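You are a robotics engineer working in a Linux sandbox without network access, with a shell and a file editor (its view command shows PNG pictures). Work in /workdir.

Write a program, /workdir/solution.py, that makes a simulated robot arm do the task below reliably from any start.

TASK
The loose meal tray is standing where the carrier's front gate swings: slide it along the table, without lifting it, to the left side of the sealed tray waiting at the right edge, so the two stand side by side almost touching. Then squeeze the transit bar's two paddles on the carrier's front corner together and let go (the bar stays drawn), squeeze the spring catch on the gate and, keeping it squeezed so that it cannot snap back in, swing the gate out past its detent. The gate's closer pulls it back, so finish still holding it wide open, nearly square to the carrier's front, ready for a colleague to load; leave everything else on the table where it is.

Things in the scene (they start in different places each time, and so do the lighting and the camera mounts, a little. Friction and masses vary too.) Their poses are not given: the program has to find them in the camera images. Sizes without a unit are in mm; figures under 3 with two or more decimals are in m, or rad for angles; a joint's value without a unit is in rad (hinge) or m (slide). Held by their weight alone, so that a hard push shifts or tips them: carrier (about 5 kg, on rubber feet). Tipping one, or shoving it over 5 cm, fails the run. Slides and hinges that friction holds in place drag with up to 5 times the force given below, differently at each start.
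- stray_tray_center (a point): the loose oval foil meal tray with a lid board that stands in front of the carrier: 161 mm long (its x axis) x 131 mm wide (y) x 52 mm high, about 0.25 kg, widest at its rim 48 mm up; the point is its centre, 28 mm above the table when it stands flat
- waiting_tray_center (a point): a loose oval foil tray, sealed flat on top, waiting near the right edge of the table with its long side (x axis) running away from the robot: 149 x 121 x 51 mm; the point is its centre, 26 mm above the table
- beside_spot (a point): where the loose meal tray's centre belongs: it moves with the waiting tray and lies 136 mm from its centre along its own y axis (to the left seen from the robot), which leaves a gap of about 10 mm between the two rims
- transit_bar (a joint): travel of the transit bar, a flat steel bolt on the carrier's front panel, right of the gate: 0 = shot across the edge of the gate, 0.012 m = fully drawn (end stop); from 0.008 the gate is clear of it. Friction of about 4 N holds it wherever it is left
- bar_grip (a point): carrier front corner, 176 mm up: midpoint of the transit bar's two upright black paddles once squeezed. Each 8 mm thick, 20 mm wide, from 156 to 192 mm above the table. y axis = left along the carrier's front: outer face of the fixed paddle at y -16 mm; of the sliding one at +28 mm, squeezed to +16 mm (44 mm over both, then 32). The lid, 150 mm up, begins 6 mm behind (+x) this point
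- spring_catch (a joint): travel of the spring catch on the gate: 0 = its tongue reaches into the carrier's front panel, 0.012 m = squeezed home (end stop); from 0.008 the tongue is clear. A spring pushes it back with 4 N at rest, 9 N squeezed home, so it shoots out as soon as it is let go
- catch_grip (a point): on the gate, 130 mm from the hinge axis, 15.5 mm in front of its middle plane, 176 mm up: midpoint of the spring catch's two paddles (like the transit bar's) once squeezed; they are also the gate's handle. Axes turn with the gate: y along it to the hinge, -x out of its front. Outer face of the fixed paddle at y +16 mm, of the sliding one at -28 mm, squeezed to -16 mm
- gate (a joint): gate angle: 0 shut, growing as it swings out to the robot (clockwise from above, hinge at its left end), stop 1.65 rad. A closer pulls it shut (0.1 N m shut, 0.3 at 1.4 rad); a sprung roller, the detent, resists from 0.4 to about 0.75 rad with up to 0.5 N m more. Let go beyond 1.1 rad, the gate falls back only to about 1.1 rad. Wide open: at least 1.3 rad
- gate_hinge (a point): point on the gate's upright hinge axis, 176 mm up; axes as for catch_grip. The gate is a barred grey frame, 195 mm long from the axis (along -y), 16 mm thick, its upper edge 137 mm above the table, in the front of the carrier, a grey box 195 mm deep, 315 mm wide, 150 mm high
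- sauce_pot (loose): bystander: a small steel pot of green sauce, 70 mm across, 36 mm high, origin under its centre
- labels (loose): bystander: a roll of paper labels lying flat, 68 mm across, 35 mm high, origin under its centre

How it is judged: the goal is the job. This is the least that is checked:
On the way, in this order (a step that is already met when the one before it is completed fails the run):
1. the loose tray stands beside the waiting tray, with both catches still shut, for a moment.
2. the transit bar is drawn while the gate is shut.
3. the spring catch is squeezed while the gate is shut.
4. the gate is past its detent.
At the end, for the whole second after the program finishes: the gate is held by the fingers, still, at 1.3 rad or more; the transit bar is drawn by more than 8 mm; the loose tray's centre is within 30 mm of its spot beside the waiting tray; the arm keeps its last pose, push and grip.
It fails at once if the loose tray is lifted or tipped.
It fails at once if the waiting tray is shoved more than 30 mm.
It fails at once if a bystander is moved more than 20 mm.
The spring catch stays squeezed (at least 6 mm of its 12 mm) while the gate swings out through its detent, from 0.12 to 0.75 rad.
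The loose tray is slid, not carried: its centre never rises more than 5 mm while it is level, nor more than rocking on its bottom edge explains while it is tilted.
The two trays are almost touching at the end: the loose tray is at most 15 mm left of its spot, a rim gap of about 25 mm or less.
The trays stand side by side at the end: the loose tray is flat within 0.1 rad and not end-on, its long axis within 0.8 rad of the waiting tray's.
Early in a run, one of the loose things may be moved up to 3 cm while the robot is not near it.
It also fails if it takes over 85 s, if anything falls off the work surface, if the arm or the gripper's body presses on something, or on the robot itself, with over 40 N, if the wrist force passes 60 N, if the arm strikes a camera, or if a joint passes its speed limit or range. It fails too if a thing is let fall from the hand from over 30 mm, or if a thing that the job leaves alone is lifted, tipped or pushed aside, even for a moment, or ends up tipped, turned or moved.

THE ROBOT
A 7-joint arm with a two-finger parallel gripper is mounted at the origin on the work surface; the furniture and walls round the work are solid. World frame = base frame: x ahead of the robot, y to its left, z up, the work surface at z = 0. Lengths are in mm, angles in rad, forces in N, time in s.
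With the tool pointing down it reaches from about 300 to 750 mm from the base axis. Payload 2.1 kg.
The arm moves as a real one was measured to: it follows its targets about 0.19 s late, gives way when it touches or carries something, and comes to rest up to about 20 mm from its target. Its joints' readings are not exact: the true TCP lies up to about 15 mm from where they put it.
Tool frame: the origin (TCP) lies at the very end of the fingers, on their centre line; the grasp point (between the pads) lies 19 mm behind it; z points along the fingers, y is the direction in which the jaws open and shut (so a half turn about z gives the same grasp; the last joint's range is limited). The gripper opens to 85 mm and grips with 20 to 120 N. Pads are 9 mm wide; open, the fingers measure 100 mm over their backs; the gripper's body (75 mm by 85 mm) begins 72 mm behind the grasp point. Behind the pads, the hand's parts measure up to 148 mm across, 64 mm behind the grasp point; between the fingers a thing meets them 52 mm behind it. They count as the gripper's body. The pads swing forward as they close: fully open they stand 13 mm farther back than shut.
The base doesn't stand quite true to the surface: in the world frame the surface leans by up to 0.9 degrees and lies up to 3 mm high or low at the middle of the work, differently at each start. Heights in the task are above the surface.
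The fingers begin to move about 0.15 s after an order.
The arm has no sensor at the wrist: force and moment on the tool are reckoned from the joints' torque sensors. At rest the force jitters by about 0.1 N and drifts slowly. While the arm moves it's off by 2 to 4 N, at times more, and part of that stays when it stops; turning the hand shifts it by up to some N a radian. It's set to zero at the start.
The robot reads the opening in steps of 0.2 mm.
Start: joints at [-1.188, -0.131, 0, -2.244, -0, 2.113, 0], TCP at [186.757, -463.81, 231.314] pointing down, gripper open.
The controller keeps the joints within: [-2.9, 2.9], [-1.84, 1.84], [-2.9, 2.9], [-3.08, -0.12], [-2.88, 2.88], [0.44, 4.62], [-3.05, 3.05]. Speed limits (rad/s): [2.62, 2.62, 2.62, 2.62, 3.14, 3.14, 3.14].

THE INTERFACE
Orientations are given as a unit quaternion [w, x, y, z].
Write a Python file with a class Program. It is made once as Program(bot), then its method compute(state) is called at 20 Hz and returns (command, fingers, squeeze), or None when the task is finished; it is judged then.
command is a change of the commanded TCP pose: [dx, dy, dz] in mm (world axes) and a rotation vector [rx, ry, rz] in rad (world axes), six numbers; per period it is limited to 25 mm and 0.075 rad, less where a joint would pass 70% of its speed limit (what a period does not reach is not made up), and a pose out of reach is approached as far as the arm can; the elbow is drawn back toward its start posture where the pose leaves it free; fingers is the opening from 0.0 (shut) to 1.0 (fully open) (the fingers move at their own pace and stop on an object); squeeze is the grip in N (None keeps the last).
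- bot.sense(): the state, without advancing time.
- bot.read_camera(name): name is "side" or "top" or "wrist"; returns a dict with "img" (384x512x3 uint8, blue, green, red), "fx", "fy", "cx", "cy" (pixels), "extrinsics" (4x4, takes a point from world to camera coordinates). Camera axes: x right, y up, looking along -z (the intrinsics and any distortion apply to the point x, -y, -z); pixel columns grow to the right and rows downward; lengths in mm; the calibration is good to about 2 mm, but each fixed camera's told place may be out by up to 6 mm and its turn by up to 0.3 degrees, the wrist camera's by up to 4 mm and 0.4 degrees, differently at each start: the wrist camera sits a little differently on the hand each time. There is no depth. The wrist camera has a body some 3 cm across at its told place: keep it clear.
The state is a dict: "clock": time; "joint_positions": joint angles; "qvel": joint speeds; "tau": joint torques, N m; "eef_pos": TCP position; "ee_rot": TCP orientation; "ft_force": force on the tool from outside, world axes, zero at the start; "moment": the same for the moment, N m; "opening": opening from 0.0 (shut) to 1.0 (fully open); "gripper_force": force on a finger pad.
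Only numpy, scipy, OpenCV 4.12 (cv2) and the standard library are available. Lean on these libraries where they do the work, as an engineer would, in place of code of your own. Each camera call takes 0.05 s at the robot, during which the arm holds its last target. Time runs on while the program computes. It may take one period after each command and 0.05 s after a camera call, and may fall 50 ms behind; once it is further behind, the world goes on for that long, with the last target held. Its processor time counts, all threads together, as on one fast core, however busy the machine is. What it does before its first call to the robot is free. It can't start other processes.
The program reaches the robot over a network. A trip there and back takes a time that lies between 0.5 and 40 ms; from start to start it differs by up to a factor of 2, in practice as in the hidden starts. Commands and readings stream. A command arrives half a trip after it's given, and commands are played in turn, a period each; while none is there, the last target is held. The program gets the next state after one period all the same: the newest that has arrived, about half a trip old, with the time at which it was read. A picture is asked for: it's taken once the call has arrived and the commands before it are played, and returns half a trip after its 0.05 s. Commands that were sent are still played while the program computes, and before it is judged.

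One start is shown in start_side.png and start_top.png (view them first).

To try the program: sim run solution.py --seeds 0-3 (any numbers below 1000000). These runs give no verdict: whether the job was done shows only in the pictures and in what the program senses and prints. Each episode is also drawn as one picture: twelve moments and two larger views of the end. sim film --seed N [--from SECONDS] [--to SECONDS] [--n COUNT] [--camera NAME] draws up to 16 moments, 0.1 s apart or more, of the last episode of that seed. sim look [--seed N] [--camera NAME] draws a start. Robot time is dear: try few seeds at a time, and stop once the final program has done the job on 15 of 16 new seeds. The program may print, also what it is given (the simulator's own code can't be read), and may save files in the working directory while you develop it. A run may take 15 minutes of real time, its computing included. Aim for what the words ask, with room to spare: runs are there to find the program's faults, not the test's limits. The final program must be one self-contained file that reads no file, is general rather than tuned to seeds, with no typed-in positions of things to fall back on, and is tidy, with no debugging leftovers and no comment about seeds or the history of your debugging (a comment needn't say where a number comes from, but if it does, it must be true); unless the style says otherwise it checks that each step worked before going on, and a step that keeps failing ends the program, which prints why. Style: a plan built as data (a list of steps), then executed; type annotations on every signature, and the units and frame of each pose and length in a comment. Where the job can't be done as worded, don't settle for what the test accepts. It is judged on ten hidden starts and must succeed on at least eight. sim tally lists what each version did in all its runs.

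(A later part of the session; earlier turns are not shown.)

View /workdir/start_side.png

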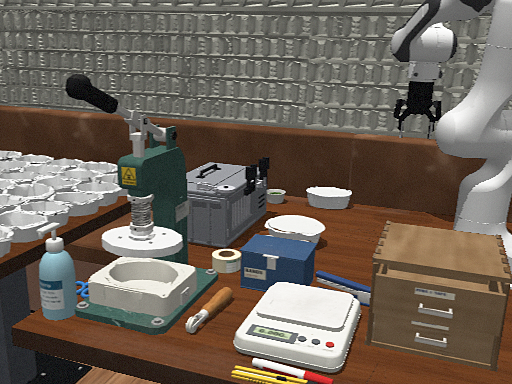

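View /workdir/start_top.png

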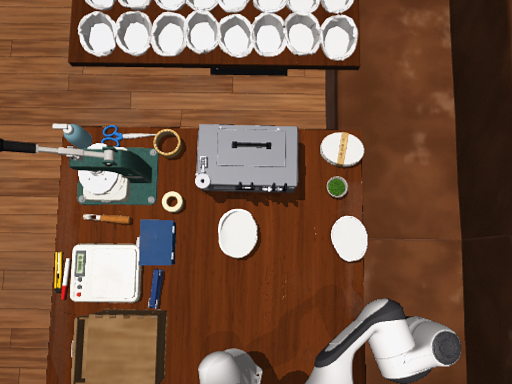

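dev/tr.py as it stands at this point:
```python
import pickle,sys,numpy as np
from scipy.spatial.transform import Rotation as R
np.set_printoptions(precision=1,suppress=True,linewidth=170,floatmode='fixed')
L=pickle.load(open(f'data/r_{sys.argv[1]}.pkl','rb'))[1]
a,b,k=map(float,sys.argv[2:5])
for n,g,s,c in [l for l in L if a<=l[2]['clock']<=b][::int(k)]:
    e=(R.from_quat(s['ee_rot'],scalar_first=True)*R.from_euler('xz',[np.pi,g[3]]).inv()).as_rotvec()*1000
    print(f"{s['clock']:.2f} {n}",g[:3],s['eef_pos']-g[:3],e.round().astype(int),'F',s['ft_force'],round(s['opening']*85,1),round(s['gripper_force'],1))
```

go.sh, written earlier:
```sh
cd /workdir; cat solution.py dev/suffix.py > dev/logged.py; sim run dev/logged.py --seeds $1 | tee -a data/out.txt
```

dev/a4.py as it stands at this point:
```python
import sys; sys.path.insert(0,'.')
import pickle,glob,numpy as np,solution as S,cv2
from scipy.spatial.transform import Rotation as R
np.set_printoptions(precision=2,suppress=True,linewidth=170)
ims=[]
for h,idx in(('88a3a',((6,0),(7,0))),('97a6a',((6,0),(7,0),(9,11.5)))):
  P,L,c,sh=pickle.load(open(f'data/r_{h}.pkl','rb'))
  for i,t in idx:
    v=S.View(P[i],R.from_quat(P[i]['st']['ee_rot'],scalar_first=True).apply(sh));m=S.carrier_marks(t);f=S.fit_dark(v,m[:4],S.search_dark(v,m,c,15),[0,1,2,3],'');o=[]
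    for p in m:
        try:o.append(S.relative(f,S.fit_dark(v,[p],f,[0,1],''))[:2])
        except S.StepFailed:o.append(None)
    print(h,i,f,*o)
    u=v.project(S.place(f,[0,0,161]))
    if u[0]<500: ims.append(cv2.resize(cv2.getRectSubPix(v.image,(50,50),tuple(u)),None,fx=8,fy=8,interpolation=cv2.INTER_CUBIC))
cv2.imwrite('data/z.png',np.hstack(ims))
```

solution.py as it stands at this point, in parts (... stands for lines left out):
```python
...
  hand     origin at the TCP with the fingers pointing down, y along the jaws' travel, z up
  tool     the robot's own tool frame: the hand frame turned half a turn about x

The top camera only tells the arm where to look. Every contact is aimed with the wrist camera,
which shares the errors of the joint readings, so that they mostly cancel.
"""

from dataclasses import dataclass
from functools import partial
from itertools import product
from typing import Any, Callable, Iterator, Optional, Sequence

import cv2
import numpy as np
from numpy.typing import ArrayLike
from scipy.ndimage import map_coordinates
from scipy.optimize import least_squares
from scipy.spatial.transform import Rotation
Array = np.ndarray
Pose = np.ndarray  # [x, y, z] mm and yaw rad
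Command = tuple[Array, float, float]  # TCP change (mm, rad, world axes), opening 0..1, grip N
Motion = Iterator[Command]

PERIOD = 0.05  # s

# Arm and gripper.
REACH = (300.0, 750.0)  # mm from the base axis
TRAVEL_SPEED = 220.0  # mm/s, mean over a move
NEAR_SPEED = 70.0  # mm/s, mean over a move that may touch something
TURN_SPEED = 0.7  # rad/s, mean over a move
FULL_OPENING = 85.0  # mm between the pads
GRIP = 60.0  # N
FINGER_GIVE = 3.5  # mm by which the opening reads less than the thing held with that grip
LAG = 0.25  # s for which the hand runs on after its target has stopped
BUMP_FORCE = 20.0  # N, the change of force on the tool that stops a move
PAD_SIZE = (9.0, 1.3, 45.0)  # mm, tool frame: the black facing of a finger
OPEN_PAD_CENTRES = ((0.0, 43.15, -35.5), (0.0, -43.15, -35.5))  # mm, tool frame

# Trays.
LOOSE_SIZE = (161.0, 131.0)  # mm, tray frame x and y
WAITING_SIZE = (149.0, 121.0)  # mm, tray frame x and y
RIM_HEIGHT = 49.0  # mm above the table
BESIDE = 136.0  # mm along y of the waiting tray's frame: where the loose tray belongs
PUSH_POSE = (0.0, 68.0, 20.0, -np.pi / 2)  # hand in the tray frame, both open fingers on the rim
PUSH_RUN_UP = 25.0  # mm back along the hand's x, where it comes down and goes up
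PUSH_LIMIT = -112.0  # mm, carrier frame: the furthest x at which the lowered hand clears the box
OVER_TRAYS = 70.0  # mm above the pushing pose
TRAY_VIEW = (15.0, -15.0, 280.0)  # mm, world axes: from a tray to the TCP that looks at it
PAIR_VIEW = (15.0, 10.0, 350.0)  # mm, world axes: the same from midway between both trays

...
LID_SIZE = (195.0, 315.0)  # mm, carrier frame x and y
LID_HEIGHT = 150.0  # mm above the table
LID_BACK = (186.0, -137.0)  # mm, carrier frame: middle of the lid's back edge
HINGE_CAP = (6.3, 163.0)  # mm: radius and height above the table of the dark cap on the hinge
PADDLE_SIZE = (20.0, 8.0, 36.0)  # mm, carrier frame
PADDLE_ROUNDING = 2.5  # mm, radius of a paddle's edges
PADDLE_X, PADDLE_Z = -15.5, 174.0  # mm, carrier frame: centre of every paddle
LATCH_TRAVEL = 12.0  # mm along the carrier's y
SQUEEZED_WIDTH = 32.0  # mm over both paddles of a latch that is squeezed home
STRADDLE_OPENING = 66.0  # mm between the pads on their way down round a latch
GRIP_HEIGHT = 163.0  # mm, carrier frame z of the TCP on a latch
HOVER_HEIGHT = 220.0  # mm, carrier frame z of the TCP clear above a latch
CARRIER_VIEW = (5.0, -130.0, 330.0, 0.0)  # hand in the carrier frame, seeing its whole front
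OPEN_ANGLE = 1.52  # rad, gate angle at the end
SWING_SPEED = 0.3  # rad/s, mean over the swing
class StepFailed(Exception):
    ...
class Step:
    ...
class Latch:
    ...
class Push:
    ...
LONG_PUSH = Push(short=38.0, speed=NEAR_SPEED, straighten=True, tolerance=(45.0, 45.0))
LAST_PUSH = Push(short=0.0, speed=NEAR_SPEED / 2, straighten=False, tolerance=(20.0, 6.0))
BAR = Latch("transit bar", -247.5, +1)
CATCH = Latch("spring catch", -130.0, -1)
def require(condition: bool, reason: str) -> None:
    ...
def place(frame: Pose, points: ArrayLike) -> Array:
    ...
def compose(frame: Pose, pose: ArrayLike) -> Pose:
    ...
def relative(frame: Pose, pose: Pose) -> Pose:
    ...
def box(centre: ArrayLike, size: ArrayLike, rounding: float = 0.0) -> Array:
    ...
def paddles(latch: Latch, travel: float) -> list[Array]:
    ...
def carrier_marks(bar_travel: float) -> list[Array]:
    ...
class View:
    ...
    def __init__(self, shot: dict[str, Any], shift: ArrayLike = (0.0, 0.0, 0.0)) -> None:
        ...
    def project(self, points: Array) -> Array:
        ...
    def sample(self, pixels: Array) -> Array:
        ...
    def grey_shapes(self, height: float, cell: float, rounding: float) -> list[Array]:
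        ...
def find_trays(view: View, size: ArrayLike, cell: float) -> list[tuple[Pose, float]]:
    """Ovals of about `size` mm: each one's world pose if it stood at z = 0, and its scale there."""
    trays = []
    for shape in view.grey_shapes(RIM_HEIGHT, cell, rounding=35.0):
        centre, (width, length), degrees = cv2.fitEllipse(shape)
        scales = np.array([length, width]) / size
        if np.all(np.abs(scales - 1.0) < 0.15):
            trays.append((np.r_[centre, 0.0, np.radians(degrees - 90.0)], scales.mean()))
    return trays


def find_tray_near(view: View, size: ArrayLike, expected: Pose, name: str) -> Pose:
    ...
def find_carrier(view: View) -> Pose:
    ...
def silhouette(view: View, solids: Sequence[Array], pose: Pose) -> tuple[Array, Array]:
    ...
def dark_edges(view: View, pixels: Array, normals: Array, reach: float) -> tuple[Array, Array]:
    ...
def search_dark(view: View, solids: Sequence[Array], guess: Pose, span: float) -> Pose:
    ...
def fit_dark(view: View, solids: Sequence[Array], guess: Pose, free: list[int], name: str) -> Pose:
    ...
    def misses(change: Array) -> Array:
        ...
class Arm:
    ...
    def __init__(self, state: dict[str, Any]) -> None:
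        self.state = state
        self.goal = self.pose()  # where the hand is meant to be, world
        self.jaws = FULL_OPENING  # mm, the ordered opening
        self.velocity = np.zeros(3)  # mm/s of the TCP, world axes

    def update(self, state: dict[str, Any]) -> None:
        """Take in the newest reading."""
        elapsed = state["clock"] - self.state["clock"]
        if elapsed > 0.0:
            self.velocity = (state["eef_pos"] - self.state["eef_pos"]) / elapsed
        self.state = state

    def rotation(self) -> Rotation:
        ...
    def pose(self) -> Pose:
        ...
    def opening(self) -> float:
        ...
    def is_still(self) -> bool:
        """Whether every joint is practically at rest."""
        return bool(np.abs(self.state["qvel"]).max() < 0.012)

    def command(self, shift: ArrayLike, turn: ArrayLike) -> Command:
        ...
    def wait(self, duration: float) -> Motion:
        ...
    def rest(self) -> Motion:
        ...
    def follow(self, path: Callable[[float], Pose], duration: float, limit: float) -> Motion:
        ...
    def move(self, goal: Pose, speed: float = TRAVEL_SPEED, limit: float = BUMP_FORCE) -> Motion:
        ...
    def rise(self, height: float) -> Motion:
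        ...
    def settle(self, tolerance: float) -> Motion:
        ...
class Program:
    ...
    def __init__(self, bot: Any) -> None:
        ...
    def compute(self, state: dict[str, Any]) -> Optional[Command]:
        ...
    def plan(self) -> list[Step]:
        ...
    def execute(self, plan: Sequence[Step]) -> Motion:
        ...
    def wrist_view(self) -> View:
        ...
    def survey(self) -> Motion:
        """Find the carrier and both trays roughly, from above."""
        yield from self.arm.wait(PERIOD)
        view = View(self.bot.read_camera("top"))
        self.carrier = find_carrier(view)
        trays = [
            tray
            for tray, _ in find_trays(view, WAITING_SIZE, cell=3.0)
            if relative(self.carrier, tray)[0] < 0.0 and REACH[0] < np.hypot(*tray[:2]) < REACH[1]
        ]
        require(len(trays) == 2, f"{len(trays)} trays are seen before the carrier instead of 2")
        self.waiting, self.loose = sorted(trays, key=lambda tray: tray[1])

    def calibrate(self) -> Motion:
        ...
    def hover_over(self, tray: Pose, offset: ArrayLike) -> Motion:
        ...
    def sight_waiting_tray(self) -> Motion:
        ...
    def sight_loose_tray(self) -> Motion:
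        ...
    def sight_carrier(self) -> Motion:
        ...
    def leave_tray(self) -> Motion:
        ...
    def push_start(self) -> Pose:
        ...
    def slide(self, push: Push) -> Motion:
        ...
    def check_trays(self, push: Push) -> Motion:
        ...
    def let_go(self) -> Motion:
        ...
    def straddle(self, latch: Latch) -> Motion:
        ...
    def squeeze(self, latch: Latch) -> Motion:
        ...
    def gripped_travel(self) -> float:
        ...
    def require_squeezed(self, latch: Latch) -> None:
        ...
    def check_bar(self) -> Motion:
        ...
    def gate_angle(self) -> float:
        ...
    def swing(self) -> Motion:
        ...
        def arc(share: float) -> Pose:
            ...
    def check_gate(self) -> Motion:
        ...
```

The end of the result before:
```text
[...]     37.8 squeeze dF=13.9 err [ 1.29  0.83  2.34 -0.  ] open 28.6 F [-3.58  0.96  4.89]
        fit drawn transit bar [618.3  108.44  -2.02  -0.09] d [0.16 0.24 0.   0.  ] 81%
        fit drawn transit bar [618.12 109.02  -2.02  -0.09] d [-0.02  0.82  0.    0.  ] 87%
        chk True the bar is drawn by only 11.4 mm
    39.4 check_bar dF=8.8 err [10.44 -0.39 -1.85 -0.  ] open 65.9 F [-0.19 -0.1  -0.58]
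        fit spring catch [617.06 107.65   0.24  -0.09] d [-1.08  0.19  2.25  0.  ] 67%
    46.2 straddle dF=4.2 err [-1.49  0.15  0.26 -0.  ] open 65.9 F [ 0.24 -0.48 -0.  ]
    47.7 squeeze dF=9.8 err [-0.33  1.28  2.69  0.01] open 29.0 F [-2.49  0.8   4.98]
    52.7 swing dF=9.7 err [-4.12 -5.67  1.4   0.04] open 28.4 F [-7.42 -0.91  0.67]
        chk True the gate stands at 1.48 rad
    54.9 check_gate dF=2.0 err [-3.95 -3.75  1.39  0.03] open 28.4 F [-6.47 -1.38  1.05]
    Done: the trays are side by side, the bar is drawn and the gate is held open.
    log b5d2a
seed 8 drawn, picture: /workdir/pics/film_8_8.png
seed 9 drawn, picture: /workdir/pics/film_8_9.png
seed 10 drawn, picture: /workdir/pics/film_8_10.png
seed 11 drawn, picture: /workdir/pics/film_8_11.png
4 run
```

```bash
cd /workdir; cat > dev/a5.py <<'E'
import sys; sys.path.insert(0,'.')
import pickle,glob,numpy as np,solution as S,cv2
np.set_printoptions(precision=2,suppress=True,linewidth=170)
ims=[]
for f in sorted(glob.glob('data/r_*.pkl')):
    P=pickle.load(open(f,'rb'))[0];v=S.View(P[0]);h=cv2.cvtColor(v.image,cv2.COLOR_BGR2HSV)
    print(f)
    for t,s in S.find_trays(v,S.WAITING_SIZE,3.):
        u=v.project(t[:3]+[0,0,49]).astype(int);print('  ',t,round(s,2),h[u[1],u[0]])
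    for sh in v.grey_shapes(150,3,35):
        r=cv2.minAreaRect(sh)
        if 600<r[0][0]<800 and abs(r[0][1])<100:print('   carrier',np.r_[r],cv2.contourArea(sh)/np.prod(r[1]))
    ims.append(np.vstack([v.image,cv2.cvtColor(cv2.inRange(h,(0,0,50),(180,75,255)),8),P[-3]['img'],P[-1]['img']]))
cv2.imwrite('data/z.png',np.hstack([ims[i] for i in(0,1,2,5)]))
E
python3 dev/a5.py; python3 dev/tr.py 1ed7c 53.5 57 2
```

View /workdir/data/z.png

```text
data/r_1ed7c.pkl
   [ 436.91 -368.51    0.      0.02] 0.98 [ 36   5 245]
   [456.58 -26.68   0.    -0.04] 1.08 [ 42   5 246]
   carrier [683.29   6.26 207.77 320.24   5.62] 0.8972152307898646
data/r_610a6.pkl
   [ 442.47 -365.24    0.     -0.04] 0.98 [ 25   6 246]
   [  34.53 -311.36    0.     -0.85] 0.86 [150   1 244]
   [459.87  24.77   0.     0.35] 1.08 [ 19   8 247]
   carrier [703.09 -44.33 217.4  319.03   5.53] 0.9204067987514359
data/r_612cd.pkl
   [ 450.04 -347.77    0.      0.06] 0.97 [ 17  15 242]
   [  14.18 -297.61    0.     -0.9 ] 0.94 [ 16  16 235]
   [448.28 -43.19   0.     0.32] 1.07 [ 17  15 239]
   carrier [698.77 -49.8  319.92 216.68  86.63] 0.9504897671868061
data/r_88a3a.pkl
   [ 449.93 -370.4     0.      0.08] 0.97 [ 21  18 244]
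   [439.51 -13.09   0.    -0.04] 1.07 [ 21  20 243]
   carrier [681.64  12.16 215.05 317.77   8.28] 0.9183838081596969
data/r_97a6a.pkl
   [ 449.09 -359.06    0.      0.01] 0.98 [ 20  13 239]
   [  24.39 -289.96    0.     -0.86] 1.02 [ 14  12 238]
   [455.37   7.2    0.    -0.32] 1.08 [ 19  11 245]
   carrier [691.88 -44.99 320.72 199.58  87.61] 0.9230787749429961
data/r_b5d2a.pkl
   [ 458.3  -361.91    0.      0.09] 0.98 [ 18  11 236]
   [430.16  22.27   0.    -0.24] 1.07 [ 15  11 240]
   carrier [669.93 -30.47 319.75 200.71  85.68] 0.9207838179932475
53.52 swing [471.1 124.9 166.1] [ -1.9 -13.3   3.1] [-30  23  87] F [-9.0 -0.2  1.5] 28.4 60.6
53.62 swing [471.1 126.6 166.1] [ -2.2 -12.3   3.1] [-30  22  79] F [-8.6  0.1 -0.1] 28.4 60.3
53.72 swing [471.0 128.0 166.1] [ -2.5 -11.3   3.2] [-30  21  71] F [-6.8 -0.6  0.1] 28.4 60.2
53.82 swing [471.0 128.9 166.1] [ -2.8 -10.2   3.2] [-30  20  64] F [-8.4 -0.7  0.5] 28.4 60.1
53.92 swing [471.0 129.5 166.1] [-2.9 -9.1  3.1] [-30  19  56] F [-8.6  0.1 -0.0] 28.4 60.1
54.02 swing [471.0 129.7 166.1] [-3.1 -8.0  3.1] [-30  19  47] F [-7.6 -0.9  0.4] 28.4 60.0
54.12 check_gate [471.0 129.7 166.1] [-3.2 -7.0  3.1] [-30  18  40] F [-7.1 -1.2  0.7] 28.4 60.0
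54.22 check_gate [471.0 129.7 166.1] [-3.2 -6.4  3.1] [-30  18  36] F [-7.0 -0.4  0.6] 28.4 59.9
54.32 check_gate [471.0 129.7 166.1] [-3.3 -6.1  3.1] [-29  17  34] F [-5.9  0.2  0.0] 28.4 59.9
54.42 check_gate [471.0 129.7 166.1] [-3.3 -6.0  3.1] [-29  17  33] F [-6.2  0.5 -0.4] 28.4 59.9
54.52 check_gate [471.0 129.7 166.1] [-3.3 -5.8  3.1] [-29  17  32] F [-5.9  0.2 -0.6] 28.4 59.9
54.62 check_gate [471.0 129.7 166.1] [-3.3 -5.7  3.1] [-29  17  32] F [-6.4  0.1 -0.6] 28.4 59.9
54.72 check_gate [471.0 129.7 166.1] [-3.3 -5.6  3.1] [-29  17  31] F [-6.6 -0.3 -0.7] 28.4 59.9
54.82 check_gate [471.0 129.7 166.1] [-3.3 -5.6  3.1] [-29  17  31] F [-6.6 -0.2 -0.7] 28.4 59.9
54.92 check_gate [471.0 129.7 166.1] [-3.3 -5.6  3.1] [-29  17  31] F [-6.9 -0.2 -0.6] 28.4 59.9
55.02 check_gate [471.0 129.7 166.1] [-3.3 -5.6  3.1] [-29  17  31] F [-6.8 -0.1 -0.5] 28.4 59.9
55.12 check_gate [471.0 129.7 166.1] [-3.3 -5.5  3.1] [-29  17  31] F [-6.6 -0.3 -0.4] 28.4 59.9
55.22 check_gate [471.0 129.7 166.1] [-3.3 -5.5  3.1] [-29  17  31] F [-6.6 -0.1 -0.3] 28.4 59.9
55.32 check_gate [471.0 129.7 166.1] [-3.3 -5.5  3.1] [-29  17  31] F [-6.9  0.1 -0.2] 28.4 59.9
55.42 check_gate [471.0 129.7 166.1] [-3.3 -5.5  3.1] [-28  17  31] F [-7.0  0.0 -0.2] 28.4 59.9
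55.52 check_gate [471.0 129.7 166.1] [-3.3 -5.5  3.1] [-28  17  31] F [-7.0 -0.2 -0.3] 28.4 59.9
55.62 check_gate [471.0 129.7 166.1] [-3.3 -5.5  3.1] [-28  17  31] F [-6.9 -0.3 -0.3] 28.4 59.9
55.72 check_gate [471.0 129.7 166.1] [-3.3 -5.5  3.1] [-28  17  31] F [-7.1 -0.2 -0.4] 28.4 59.9
55.82 check_gate [471.0 129.7 166.1] [-3.3 -5.5  3.1] [-28  17  30] F [-7.1 -0.0 -0.3] 28.4 59.9
55.92 check_gate [471.0 129.7 166.1] [-3.3 -5.4  3.1] [-28  17  30] F [-7.0 -0.2 -0.2] 28.4 59.9
56.02 check_gate [471.0 129.7 166.1] [-3.3 -5.4  3.1] [-28  18  30] F [-6.9 -0.1 -0.2] 28.4 59.9
56.12 check_gate [471.0 129.7 166.1] [-3.3 -5.4  3.1] [-28  18  30] F [-6.8 -0.2 -0.1] 28.4 59.9
56.22 check_gate [471.0 129.7 166.1] [-3.3 -5.4  3.1] [-27  18  30] F [-6.8 -0.1 -0.2] 28.4 59.9
56.32 check_gate [471.0 129.7 166.1] [-3.3 -5.4  3.1] [-27  18  30] F [-6.8 -0.1 -0.2] 28.4 59.9
56.42 check_gate [471.0 129.7 166.1] [-3.3 -5.4  3.1] [-27  18  30] F [-7.1 -0.1 -0.2] 28.4 59.9
```

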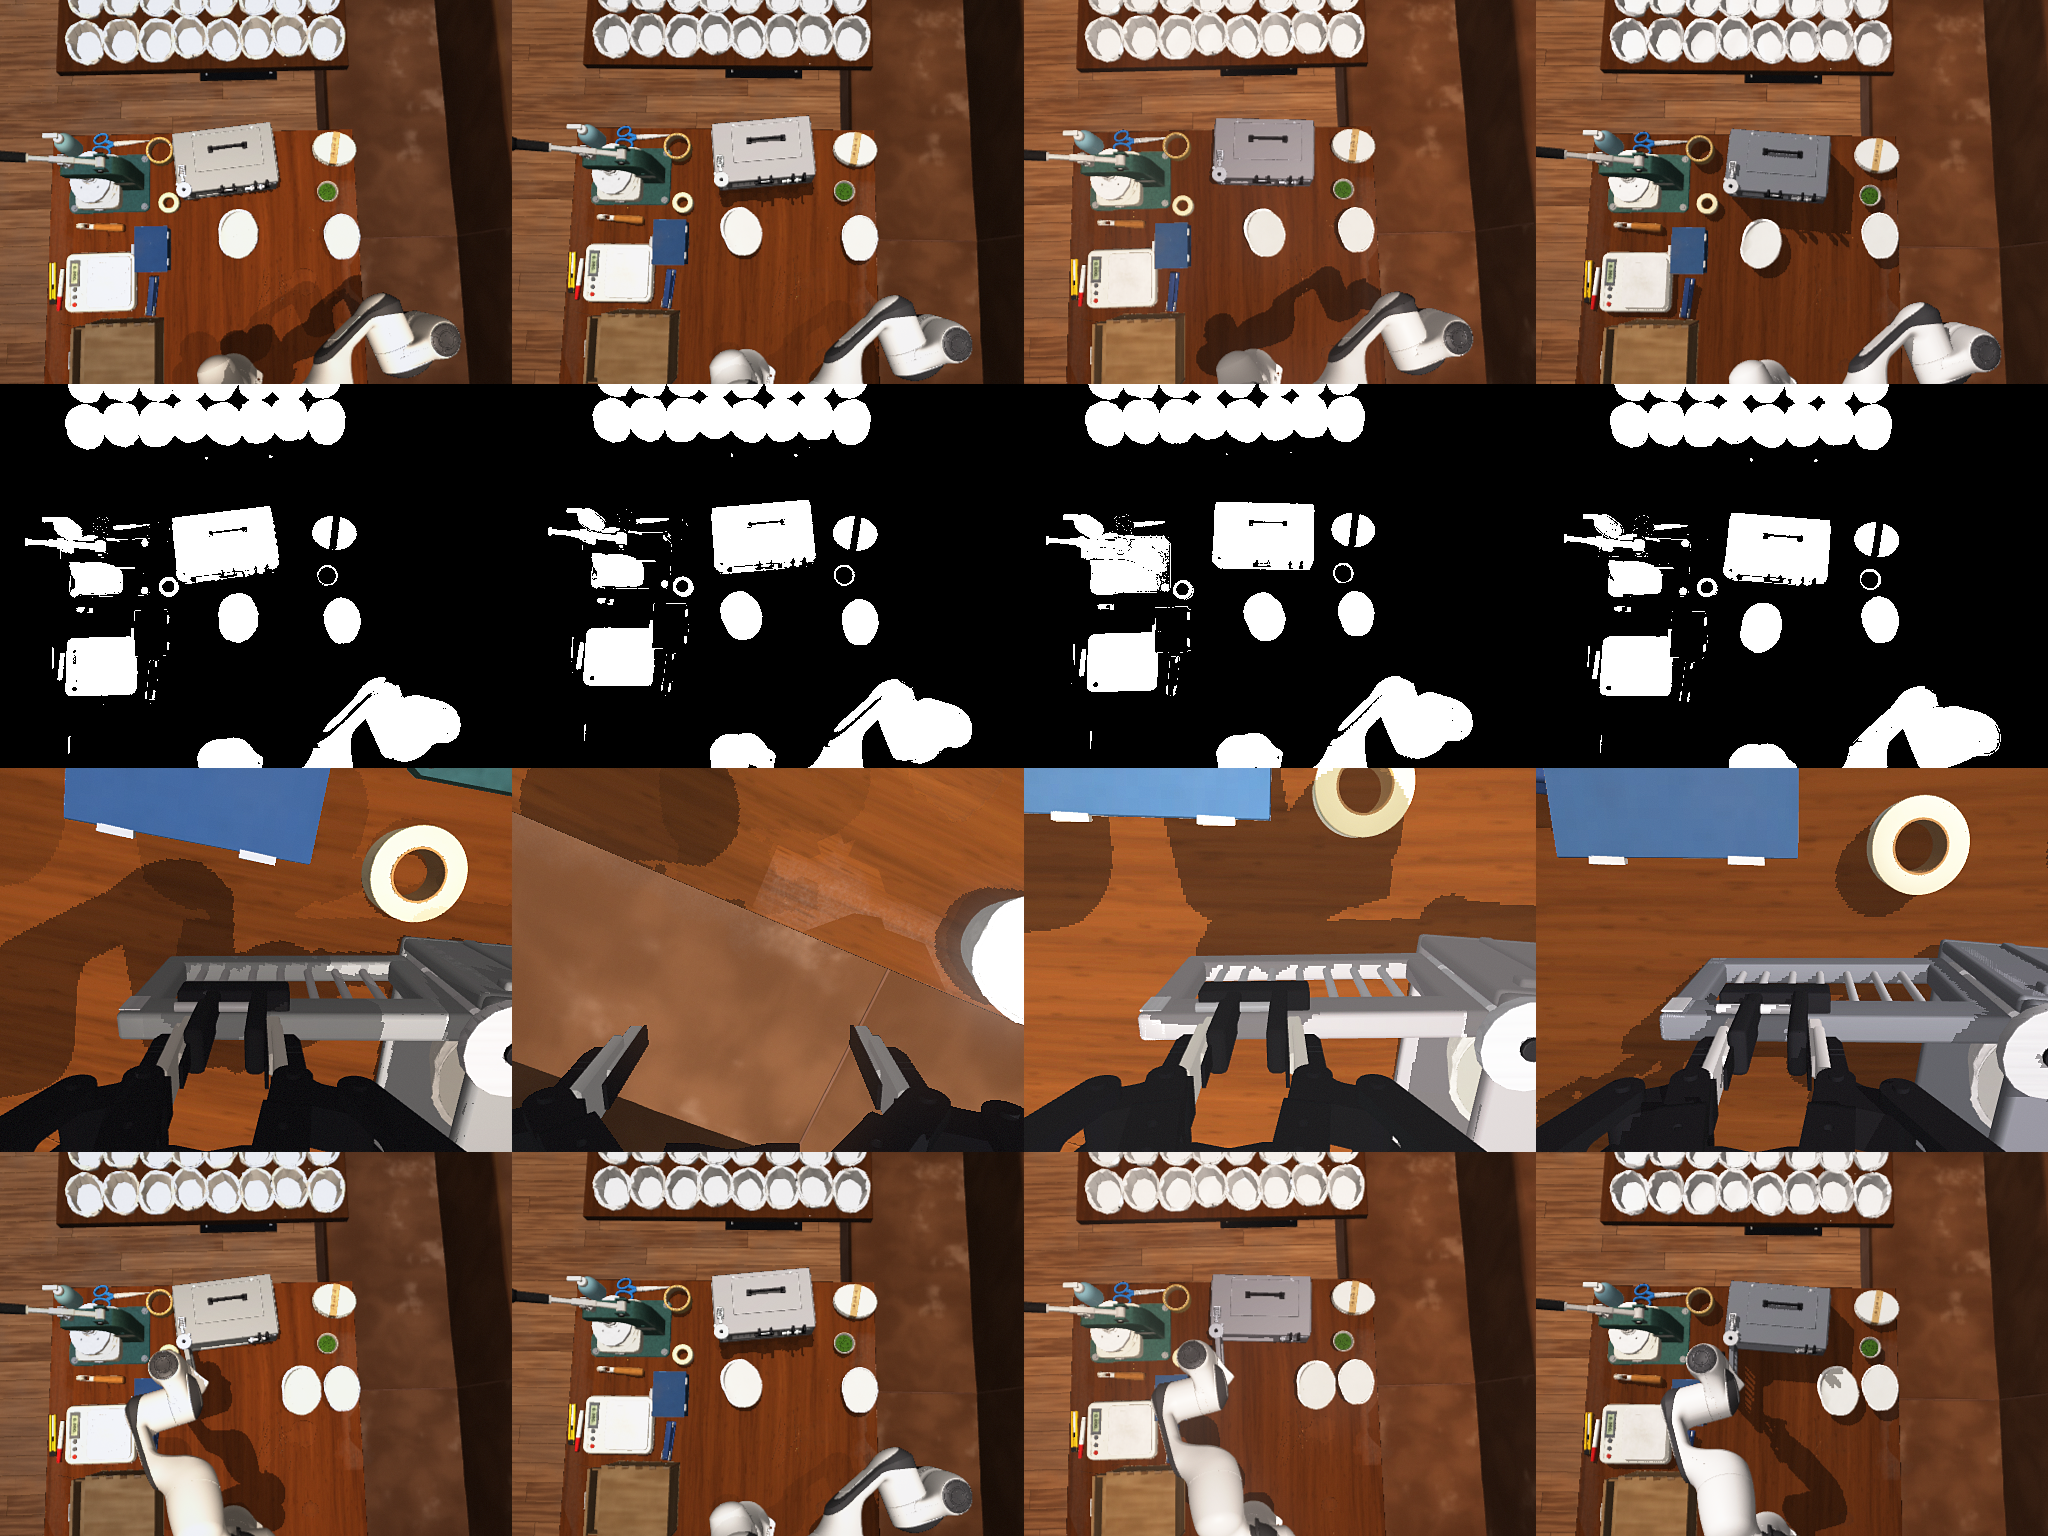

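```bash
cd /workdir; python3 - <<'E'
s=open('solution.py').read()
def rep(a,b):
    global s
    assert s.count(a)==1,(a,s.count(a)); s=s.replace(a,b)
rep("REACH = (300.0, 750.0)  # mm from the base axis\n","")
rep("BESIDE =","TRAY_ZONE = ((-350.0, -700.0), (-50.0, 50.0))  # mm, carrier frame: corners of the strip searched\nBESIDE =")
rep('''        trays = [
            tray
            for tray, _ in find_trays(view, WAITING_SIZE, cell=3.0)
            if relative(self.carrier, tray)[0] < 0.0 and REACH[0] < np.hypot(*tray[:2]) < REACH[1]
        ]
''','''        trays = []
        for tray, _ in find_trays(view, np.mean([LOOSE_SIZE, WAITING_SIZE], axis=0), cell=3.0):
            where = relative(self.carrier, tray)[:2]  # mm, carrier frame
            if np.all((TRAY_ZONE[0] < where) & (where < TRAY_ZONE[1])):
                trays.append(tray)
''')
rep("(0.0, 68.0, 20.0,","(0.0, 71.0, 22.0,")
rep("from dataclasses import","from collections import deque\nfrom dataclasses import")
rep('''        self.velocity = np.zeros(3)  # mm/s of the TCP, world axes
''','''        self.velocity = np.zeros(3)  # mm/s of the TCP, world axes
        self.trail = deque([state["eef_pos"]], maxlen=5)  # mm, world: the latest TCP readings
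''')
rep('''/ elapsed
        self.state = state
''','''/ elapsed
        self.state = state
        self.trail.append(state["eef_pos"])
''')
rep('''        """Whether every joint is practically at rest."""
        return bool(np.abs(self.state["qvel"]).max() < 0.012)''','''        """Whether the TCP has kept within 0.3 mm over its latest readings."""
        return bool(np.ptp(self.trail, axis=0).max() < 0.3)''')
open('solution.py','w').write(s)
import pickle,numpy as np
np.set_printoptions(precision=3,suppress=True)
for h in ('1ed7c','612cd','b5d2a'):
    L=pickle.load(open(f'data/r_{h}.pkl','rb'))[1][-16:]
    print(np.std([l[2]['qvel'] for l in L],0),np.ptp([l[2]['joint_positions'] for l in L],axis=0)*1000,np.ptp([l[2]['eef_pos'] for l in L],axis=0))
print(np.array([l[2]['qvel'] for l in pickle.load(open(f'data/r_1ed7c.pkl','rb'))[1][-12:]]))
E
for s in $(seq 20 59); do sim look --seed $s --camera top >/dev/null; done
cat > dev/a6.py <<'E'
import sys; sys.path.insert(0,'.')
import pickle,glob,numpy as np,solution as S,cv2
np.set_printoptions(precision=2,suppress=True,linewidth=170)
c=pickle.load(open('data/r_97a6a.pkl','rb'))[0][0];R=[]
for f in sorted(glob.glob('pics/look_*.png')):
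    if f.endswith('look_4.png'):continue
    class B:
        def sense(s):return c['st']
        def read_camera(s,n):return dict(c,img=cv2.imread(f))
    p=S.Program(B())
    try:
        list(p.survey());v=S.View(B().read_camera(0))
        sh=min(v.grey_shapes(150,3,35),key=lambda s:np.linalg.norm(s.mean(0)-[690,-20]));r=cv2.minAreaRect(sh)
        R.append(np.r_[p.carrier[[0,1,3]],S.relative(p.carrier,p.loose)[[0,1,3]],S.relative(p.carrier,p.waiting)[:2],p.waiting[3],sorted(r[1]),cv2.contourArea(sh)/np.prod(r[1])])
    except S.StepFailed as e:print(f,e)
R=np.array(R);print(len(R));print(R.min(0));print(R.mean(0));print(R.max(0))
E
python3 dev/a6.py
```

```text
[0.001 0.001 0.001 0.001 0.001 0.001 0.001] [9.833 0.048 9.995 0.006 0.004 0.046 0.349] [0.006 0.073 0.003]
[0.001 0.    0.001 0.001 0.001 0.001 0.001] [10.359  0.022 10.437  0.012  0.006  0.008  0.087] [0.003 0.026 0.004]
[0.001 0.001 0.002 0.001 0.001 0.001 0.001] [10.143  0.033 10.225  0.019  0.005  0.006  0.048] [0.003 0.026 0.002]
[[ 0.014  0.002 -0.014  0.001  0.001  0.    -0.001]
 [ 0.014  0.001 -0.014 -0.002 -0.001  0.001  0.001]
 [ 0.013 -0.    -0.015  0.    -0.001 -0.     0.001]
 [ 0.014  0.001 -0.014 -0.    -0.001  0.001  0.002]
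 [ 0.013 -0.001 -0.013  0.    -0.    -0.    -0.   ]
 [ 0.014  0.001 -0.013  0.    -0.    -0.     0.001]
 [ 0.012 -0.    -0.014 -0.     0.    -0.     0.001]
 [ 0.012  0.001 -0.013  0.001  0.     0.001 -0.   ]
 [ 0.011  0.    -0.012 -0.001  0.001  0.001  0.   ]
 [ 0.012 -0.001 -0.012 -0.     0.001 -0.     0.   ]
 [ 0.011  0.    -0.012  0.     0.001  0.     0.   ]
 [ 0.011  0.    -0.011 -0.001  0.    -0.     0.001]]
55
[ 574.17   56.07   -0.12 -187.1  -198.59   -0.34 -222.53 -517.52   -0.07  194.38  317.26    0.88]
[ 605.39  108.52   -0.   -161.87 -115.12    0.01 -166.17 -465.87    0.05  214.24  323.16    0.93]
[ 646.15  164.51    0.12 -140.77  -35.15    0.48 -110.43 -408.86    0.18  222.69  329.88    0.97]
```

```bash
cd /workdir; for s in 9 6 13 14; do bash dev/go.sh $s; done | grep -v "fit drawn\|drawn, pic\|printed\|1 run"
cat > dev/a7.py <<'E'
import sys; sys.path.insert(0,'.')
import pickle,glob,numpy as np,solution as S,cv2,os
ims=[]
for f in sorted(glob.glob('data/r_*.pkl'),key=os.path.getmtime)[-8:]:
    P=pickle.load(open(f,'rb'))[0];a,b=[cv2.cvtColor(P[i]['img'],6)[100:290,120:390] for i in(0,-1)]
    im=cv2.resize(np.dstack([b,b,a]),None,fx=2.4,fy=2.4,interpolation=cv2.INTER_CUBIC);cv2.putText(im,f[7:12],(5,20),0,.7,(0,255,255),2);ims.append(im)
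ims.append(im*0);cv2.imwrite('data/z.png',np.vstack([np.hstack(ims[i:i+3]) for i in(0,3,6)]))
E
python3 dev/a7.py
```

View /workdir/data/z.png

```text
seed 9: ran (55.93 s)
  peaks (forces smoothed over 0.04 s; joint_speed as a share of its limit): {'wrist_N': 12.59, 'joint_speed': 0.34}
    0.0 survey dF=0.0 [612.96  84.59   0.     0.1 ] [459.87  24.77   0.     0.35] [ 442.47 -365.24    0.     -0.04]
    2.2 sight_waiting_tray dF=3.9 [ 439.51 -382.37    1.38   -0.05]
        fit finger pads [ 456.49 -379.21  278.34    0.  ] d [0.34 0.65 2.38 0.  ] 100%
    2.4 calibrate dF=0.0 [-0.15  0.76  2.38]
    5.5 sight_loose_tray dF=4.0 [452.06  34.7    0.91   0.39]
    15.2 slide dF=5.7 err [  5.75  -2.92 -35.03   0.02] open 85.0 F [-0.36 -1.86 -1.45]
        chk True the tray is 3 mm ahead and -1 mm left of its place, turned -0.02 rad
    17.6 check_trays dF=3.7 [ 451.93 -209.95    0.84   -0.07] [ 438.75 -382.89    1.72   -0.06] [-5.08 72.25 22.   -1.55]
    26.2 slide dF=4.0 err [  4.72  -7.51 -34.16   0.02] open 85.0 F [-0.57 -1.23 -1.37]
        chk True the tray is -8 mm ahead and -4 mm left of its place, turned 0.03 rad
    28.5 check_trays dF=3.0 [ 447.7  -247.54    1.68   -0.1 ] [ 438.68 -379.29    7.35   -0.13] [-6.62 72.08 22.   -1.52]
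        fit paddles and hinge [617.23  72.8    1.55   0.08] d [ 1.77  0.71  1.55 -0.02] 83%
    32.5 sight_carrier dF=4.1 err [ 0.98 -4.56 -7.12 -0.  ] open 85.0 F [-1.21  2.4  -1.5 ]
        fit transit bar [618.19  75.8   -0.62   0.08] d [ 0.21  0.75 -2.17  0.  ] 66%
    37.8 straddle dF=3.5 err [-4.45  0.66 -0.78  0.01] open 65.9 F [-0.49  1.85 -0.79]
    39.3 squeeze dF=14.6 err [1.21 1.62 1.97 0.  ] open 28.6 F [-4.34  2.38  0.74]
        chk True the bar is drawn by only 11.1 mm
    41.2 check_bar dF=5.6 err [ 9.92 -0.29 -1.93  0.  ] open 65.9 F [-0.56  0.75 -1.19]
        fit spring catch [617.51  74.96   3.     0.08] d [-0.67  0.67  3.62  0.  ] 58%
    46.5 straddle dF=3.3 err [-3.02  0.41 -0.68 -0.  ] open 65.9 F [-1.35  1.77 -0.85]
    48.0 squeeze dF=10.6 err [1.48 1.81 3.21 0.01] open 28.8 F [-5.19  3.15  2.44]
    53.0 swing dF=10.9 err [-1.18 -8.08  3.82  0.04] open 28.2 F [-11.06  -2.55   0.89]
        chk True the gate stands at 1.49 rad
    54.3 check_gate dF=2.7 err [-1.4  -5.89  3.84  0.03] open 28.2 F [-10.06  -2.48   0.1 ]
    Done: the trays are side by side, the bar is drawn and the gate is held open.
    log 610a6
seed 6: ran (55.38 s)
  peaks (forces smoothed over 0.04 s; joint_speed as a share of its limit): {'wrist_N': 12.46, 'joint_speed': 0.34}
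    0.0 survey dF=0.0 [609.86  91.74   0.     0.  ] [460.57  -5.6    0.    -0.07] [ 460.55 -381.18    0.      0.17]
    2.3 sight_waiting_tray dF=4.2 [ 461.33 -394.27    3.67    0.15]
        fit finger pads [ 473.94 -395.74  280.2     0.  ] d [-0.03  0.83  4.27  0.  ] 98%
    2.4 calibrate dF=0.0 [-0.36  0.4   4.26]
    5.7 sight_loose_tray dF=4.8 [452.84 -22.72   5.93  -0.1 ]
    15.4 slide dF=4.9 err [  5.29  -4.78 -26.17   0.02] open 85.0 F [0.82 0.05 0.24]
        chk True the tray is -4 mm ahead and -4 mm left of its place, turned 0.07 rad
    17.7 check_trays dF=3.7 [ 432.34 -227.43    3.01    0.21] [ 460.83 -395.52    2.51    0.15] [11.26 74.96 22.   -1.64]
    25.7 slide dF=5.0 err [  4.94  -6.8  -33.57   0.02] open 85.0 F [-1.3  -0.24 -0.79]
        chk True the tray is 1 mm ahead and 3 mm left of its place, turned 0.13 rad
    28.1 check_trays dF=3.1 [ 440.93 -258.71    3.15    0.28] [ 460.62 -395.95    1.47    0.15] [17.46 72.52 22.   -1.71]
        fit paddles and hinge [620.9   84.02   4.68  -0.01] d [ 1.03 -0.22  4.68 -0.01] 91%
    31.2 sight_carrier dF=4.3 err [-2.81 -4.22 -6.22 -0.  ] open 85.0 F [-5.42  0.18  0.74]
        fit transit bar [621.07  87.17   2.26  -0.01] d [ 0.17  0.9  -2.42  0.  ] 74%
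    36.5 straddle dF=4.2 err [-3.84  0.77 -0.8   0.01] open 65.9 F [-4.85 -0.8   1.26]
    38.0 squeeze dF=12.6 err [ 1.36  1.65  2.21 -0.  ] open 28.6 F [-6.28  0.45  0.79]
        chk True the bar is drawn by only 11.3 mm
    39.8 check_bar dF=4.1 err [10.04 -0.3  -1.95 -0.  ] open 65.9 F [-4.53 -1.5  -0.48]
        fit spring catch [620.33  86.49   5.62  -0.01] d [-0.74 -0.68  3.36  0.  ] 66%
    45.9 straddle dF=3.8 err [-1.81  0.28  0.25 -0.  ] open 65.9 F [-3.72 -0.12  0.66]
    47.4 squeeze dF=9.1 err [-0.43  1.83  2.87  0.01] open 28.8 F [-8.76  0.03  3.51]
    52.5 swing dF=10.7 err [-3.   -6.07  4.26  0.04] open 28.4 F [-4.93 -0.89  1.2 ]
        chk True the gate stands at 1.48 rad
    53.8 check_gate dF=2.3 err [-2.99 -4.15  4.25  0.03] open 28.4 F [-5.56 -0.16  1.24]
    Done: the trays are side by side, the bar is drawn and the gate is held open.
    log 334a3
seed 13: ran (53.58 s)
  peaks (forces smoothed over 0.04 s; joint_speed as a share of its limit): {'wrist_N': 11.32, 'joint_speed': 0.32}
    0.0 survey dF=0.0 [627.2  138.12   0.    -0.02] [442.49  27.25   0.    -0.38] [ 470.74 -348.89    0.      0.16]
    2.3 sight_waiting_tray dF=3.3 [ 472.23 -366.65   -0.39    0.13]
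        fit finger pads [ 484.75 -363.37  279.01    0.  ] d [-0.08  0.97  3.06  0.  ] 100%
    2.5 calibrate dF=0.0 [-0.23  1.15  3.05]
    5.4 sight_loose_tray dF=3.6 [449.89  16.72   3.29  -0.37]
    14.1 slide dF=4.7 err [  2.94  -5.58 -24.82   0.02] open 85.0 F [ 0.13  1.18 -0.11]
        chk True the tray is -5 mm ahead and -2 mm left of its place, turned 0.18 rad
    16.4 check_trays dF=3.4 [ 446.5  -197.3     0.64    0.3 ] [ 471.55 -367.47   -0.8     0.12] [18.03 71.23 22.   -1.74]
    23.9 slide dF=4.1 err [  5.57  -7.25 -31.34   0.02] open 85.0 F [ 1.31  0.3  -0.39]
        chk True the tray is 1 mm ahead and 3 mm left of its place, turned 0.18 rad
    26.2 check_trays dF=3.2 [ 454.35 -229.89    0.87    0.31] [ 471.15 -367.6    -1.7     0.13] [20.56 70.34 22.   -1.76]
        fit paddles and hinge [648.12 108.     2.82  -0.04] d [ 3.42 -0.12  2.82 -0.02] 83%
    29.3 sight_carrier dF=5.8 err [ 1.36 -3.34 -7.06 -0.01] open 85.0 F [ 1.74 -1.45 -1.15]
        fit transit bar [649.37 110.22   0.76  -0.04] d [-0.25  0.72 -2.06  0.  ] 73%
    34.7 straddle dF=5.4 err [-4.22  0.56 -0.67  0.  ] open 65.9 F [0.45 0.04 0.61]
    36.2 squeeze dF=7.7 err [ 0.55  1.26  2.32 -0.  ] open 28.6 F [0.28 0.36 2.79]
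        chk True the bar is drawn by only 11.4 mm
    38.1 check_bar dF=6.0 err [ 9.49 -0.24 -1.78 -0.  ] open 65.9 F [ 1.57 -0.88 -1.29]
        fit spring catch [648.22 109.86   3.33  -0.04] d [-1.15  0.39  2.57  0.  ] 63%
    44.2 straddle dF=4.5 err [-1.62 -0.11  0.41 -0.  ] open 65.9 F [ 1.78 -1.17  0.4 ]
    45.7 squeeze dF=13.2 err [-0.42  1.15  2.06  0.01] open 29.0 F [-1.49 -1.37  4.44]
    50.7 swing dF=8.8 err [-3.64 -5.13  3.25  0.03] open 28.6 F [-2.81  0.06  2.36]
        chk True the gate stands at 1.49 rad
    52.0 check_gate dF=1.8 err [-3.57 -3.53  3.25  0.02] open 28.6 F [-3.08  0.65  1.13]
    Done: the trays are side by side, the bar is drawn and the gate is held open.
    log 56fa2
seed 14: ran (49.07 s)
  peaks (forces smoothed over 0.04 s; joint_speed as a share of its limit): {'wrist_N': 1.48, 'joint_speed': 0.33}
    0.0 survey dF=0.0 [598.91  92.66   0.     0.12] [448.66  -4.01   0.     0.25] [ 449.95 -357.54    0.     -0.02]
    2.2 sight_waiting_tray dF=3.3 [ 452.88 -381.23   -1.07   -0.05]
        fit finger pads [ 463.22 -373.28  278.04    0.  ] d [0.1  0.94 2.05 0.  ] 99%
    2.4 calibrate dF=0.0 [-1.85  0.1   2.06]
    5.3 sight_loose_tray dF=4.1 [460.9  -19.95   0.68   0.22]
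    14.3 slide dF=4.2 err [  7.17  -2.21 -31.9    0.02] open 85.0 F [-1.33  0.41 -0.35]
        chk True the tray is 8 mm ahead and -8 mm left of its place, turned -0.06 rad
    16.7 check_trays dF=3.8 [ 463.07 -210.49   -0.61   -0.07] [ 453.42 -376.86    5.4    -0.01] [-3.5  73.77 22.   -1.55]
    25.4 slide dF=3.7 err [  6.62  -6.67 -32.1    0.03] open 85.0 F [-0.97  0.02 -2.31]
        chk False the tray is 28 mm ahead and -15 mm left of its place, turned -0.34 rad
    Trying again to close the gap between the trays: the tray is 28 mm ahead and -15 mm left of its place, turned -0.34 rad.
    35.5 slide dF=3.5 err [  2.95  -6.84 -25.77   0.02] open 85.0 F [-0.38  0.48 -1.53]
        chk False the tray is 30 mm ahead and -18 mm left of its place, turned -0.38 rad
    Trying again to close the gap between the trays: the tray is 30 mm ahead and -18 mm left of its place, turned -0.38 rad.
    45.0 slide dF=3.8 err [  1.77  -7.28 -26.37   0.02] open 85.0 F [-0.55  1.9  -1.61]
        chk False the tray is 20 mm ahead and -17 mm left of its place, turned -0.28 rad
    Stopped, could not close the gap between the trays: the tray is 20 mm ahead and -17 mm left of its place, turned -0.28 rad.
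    log 73e31
```

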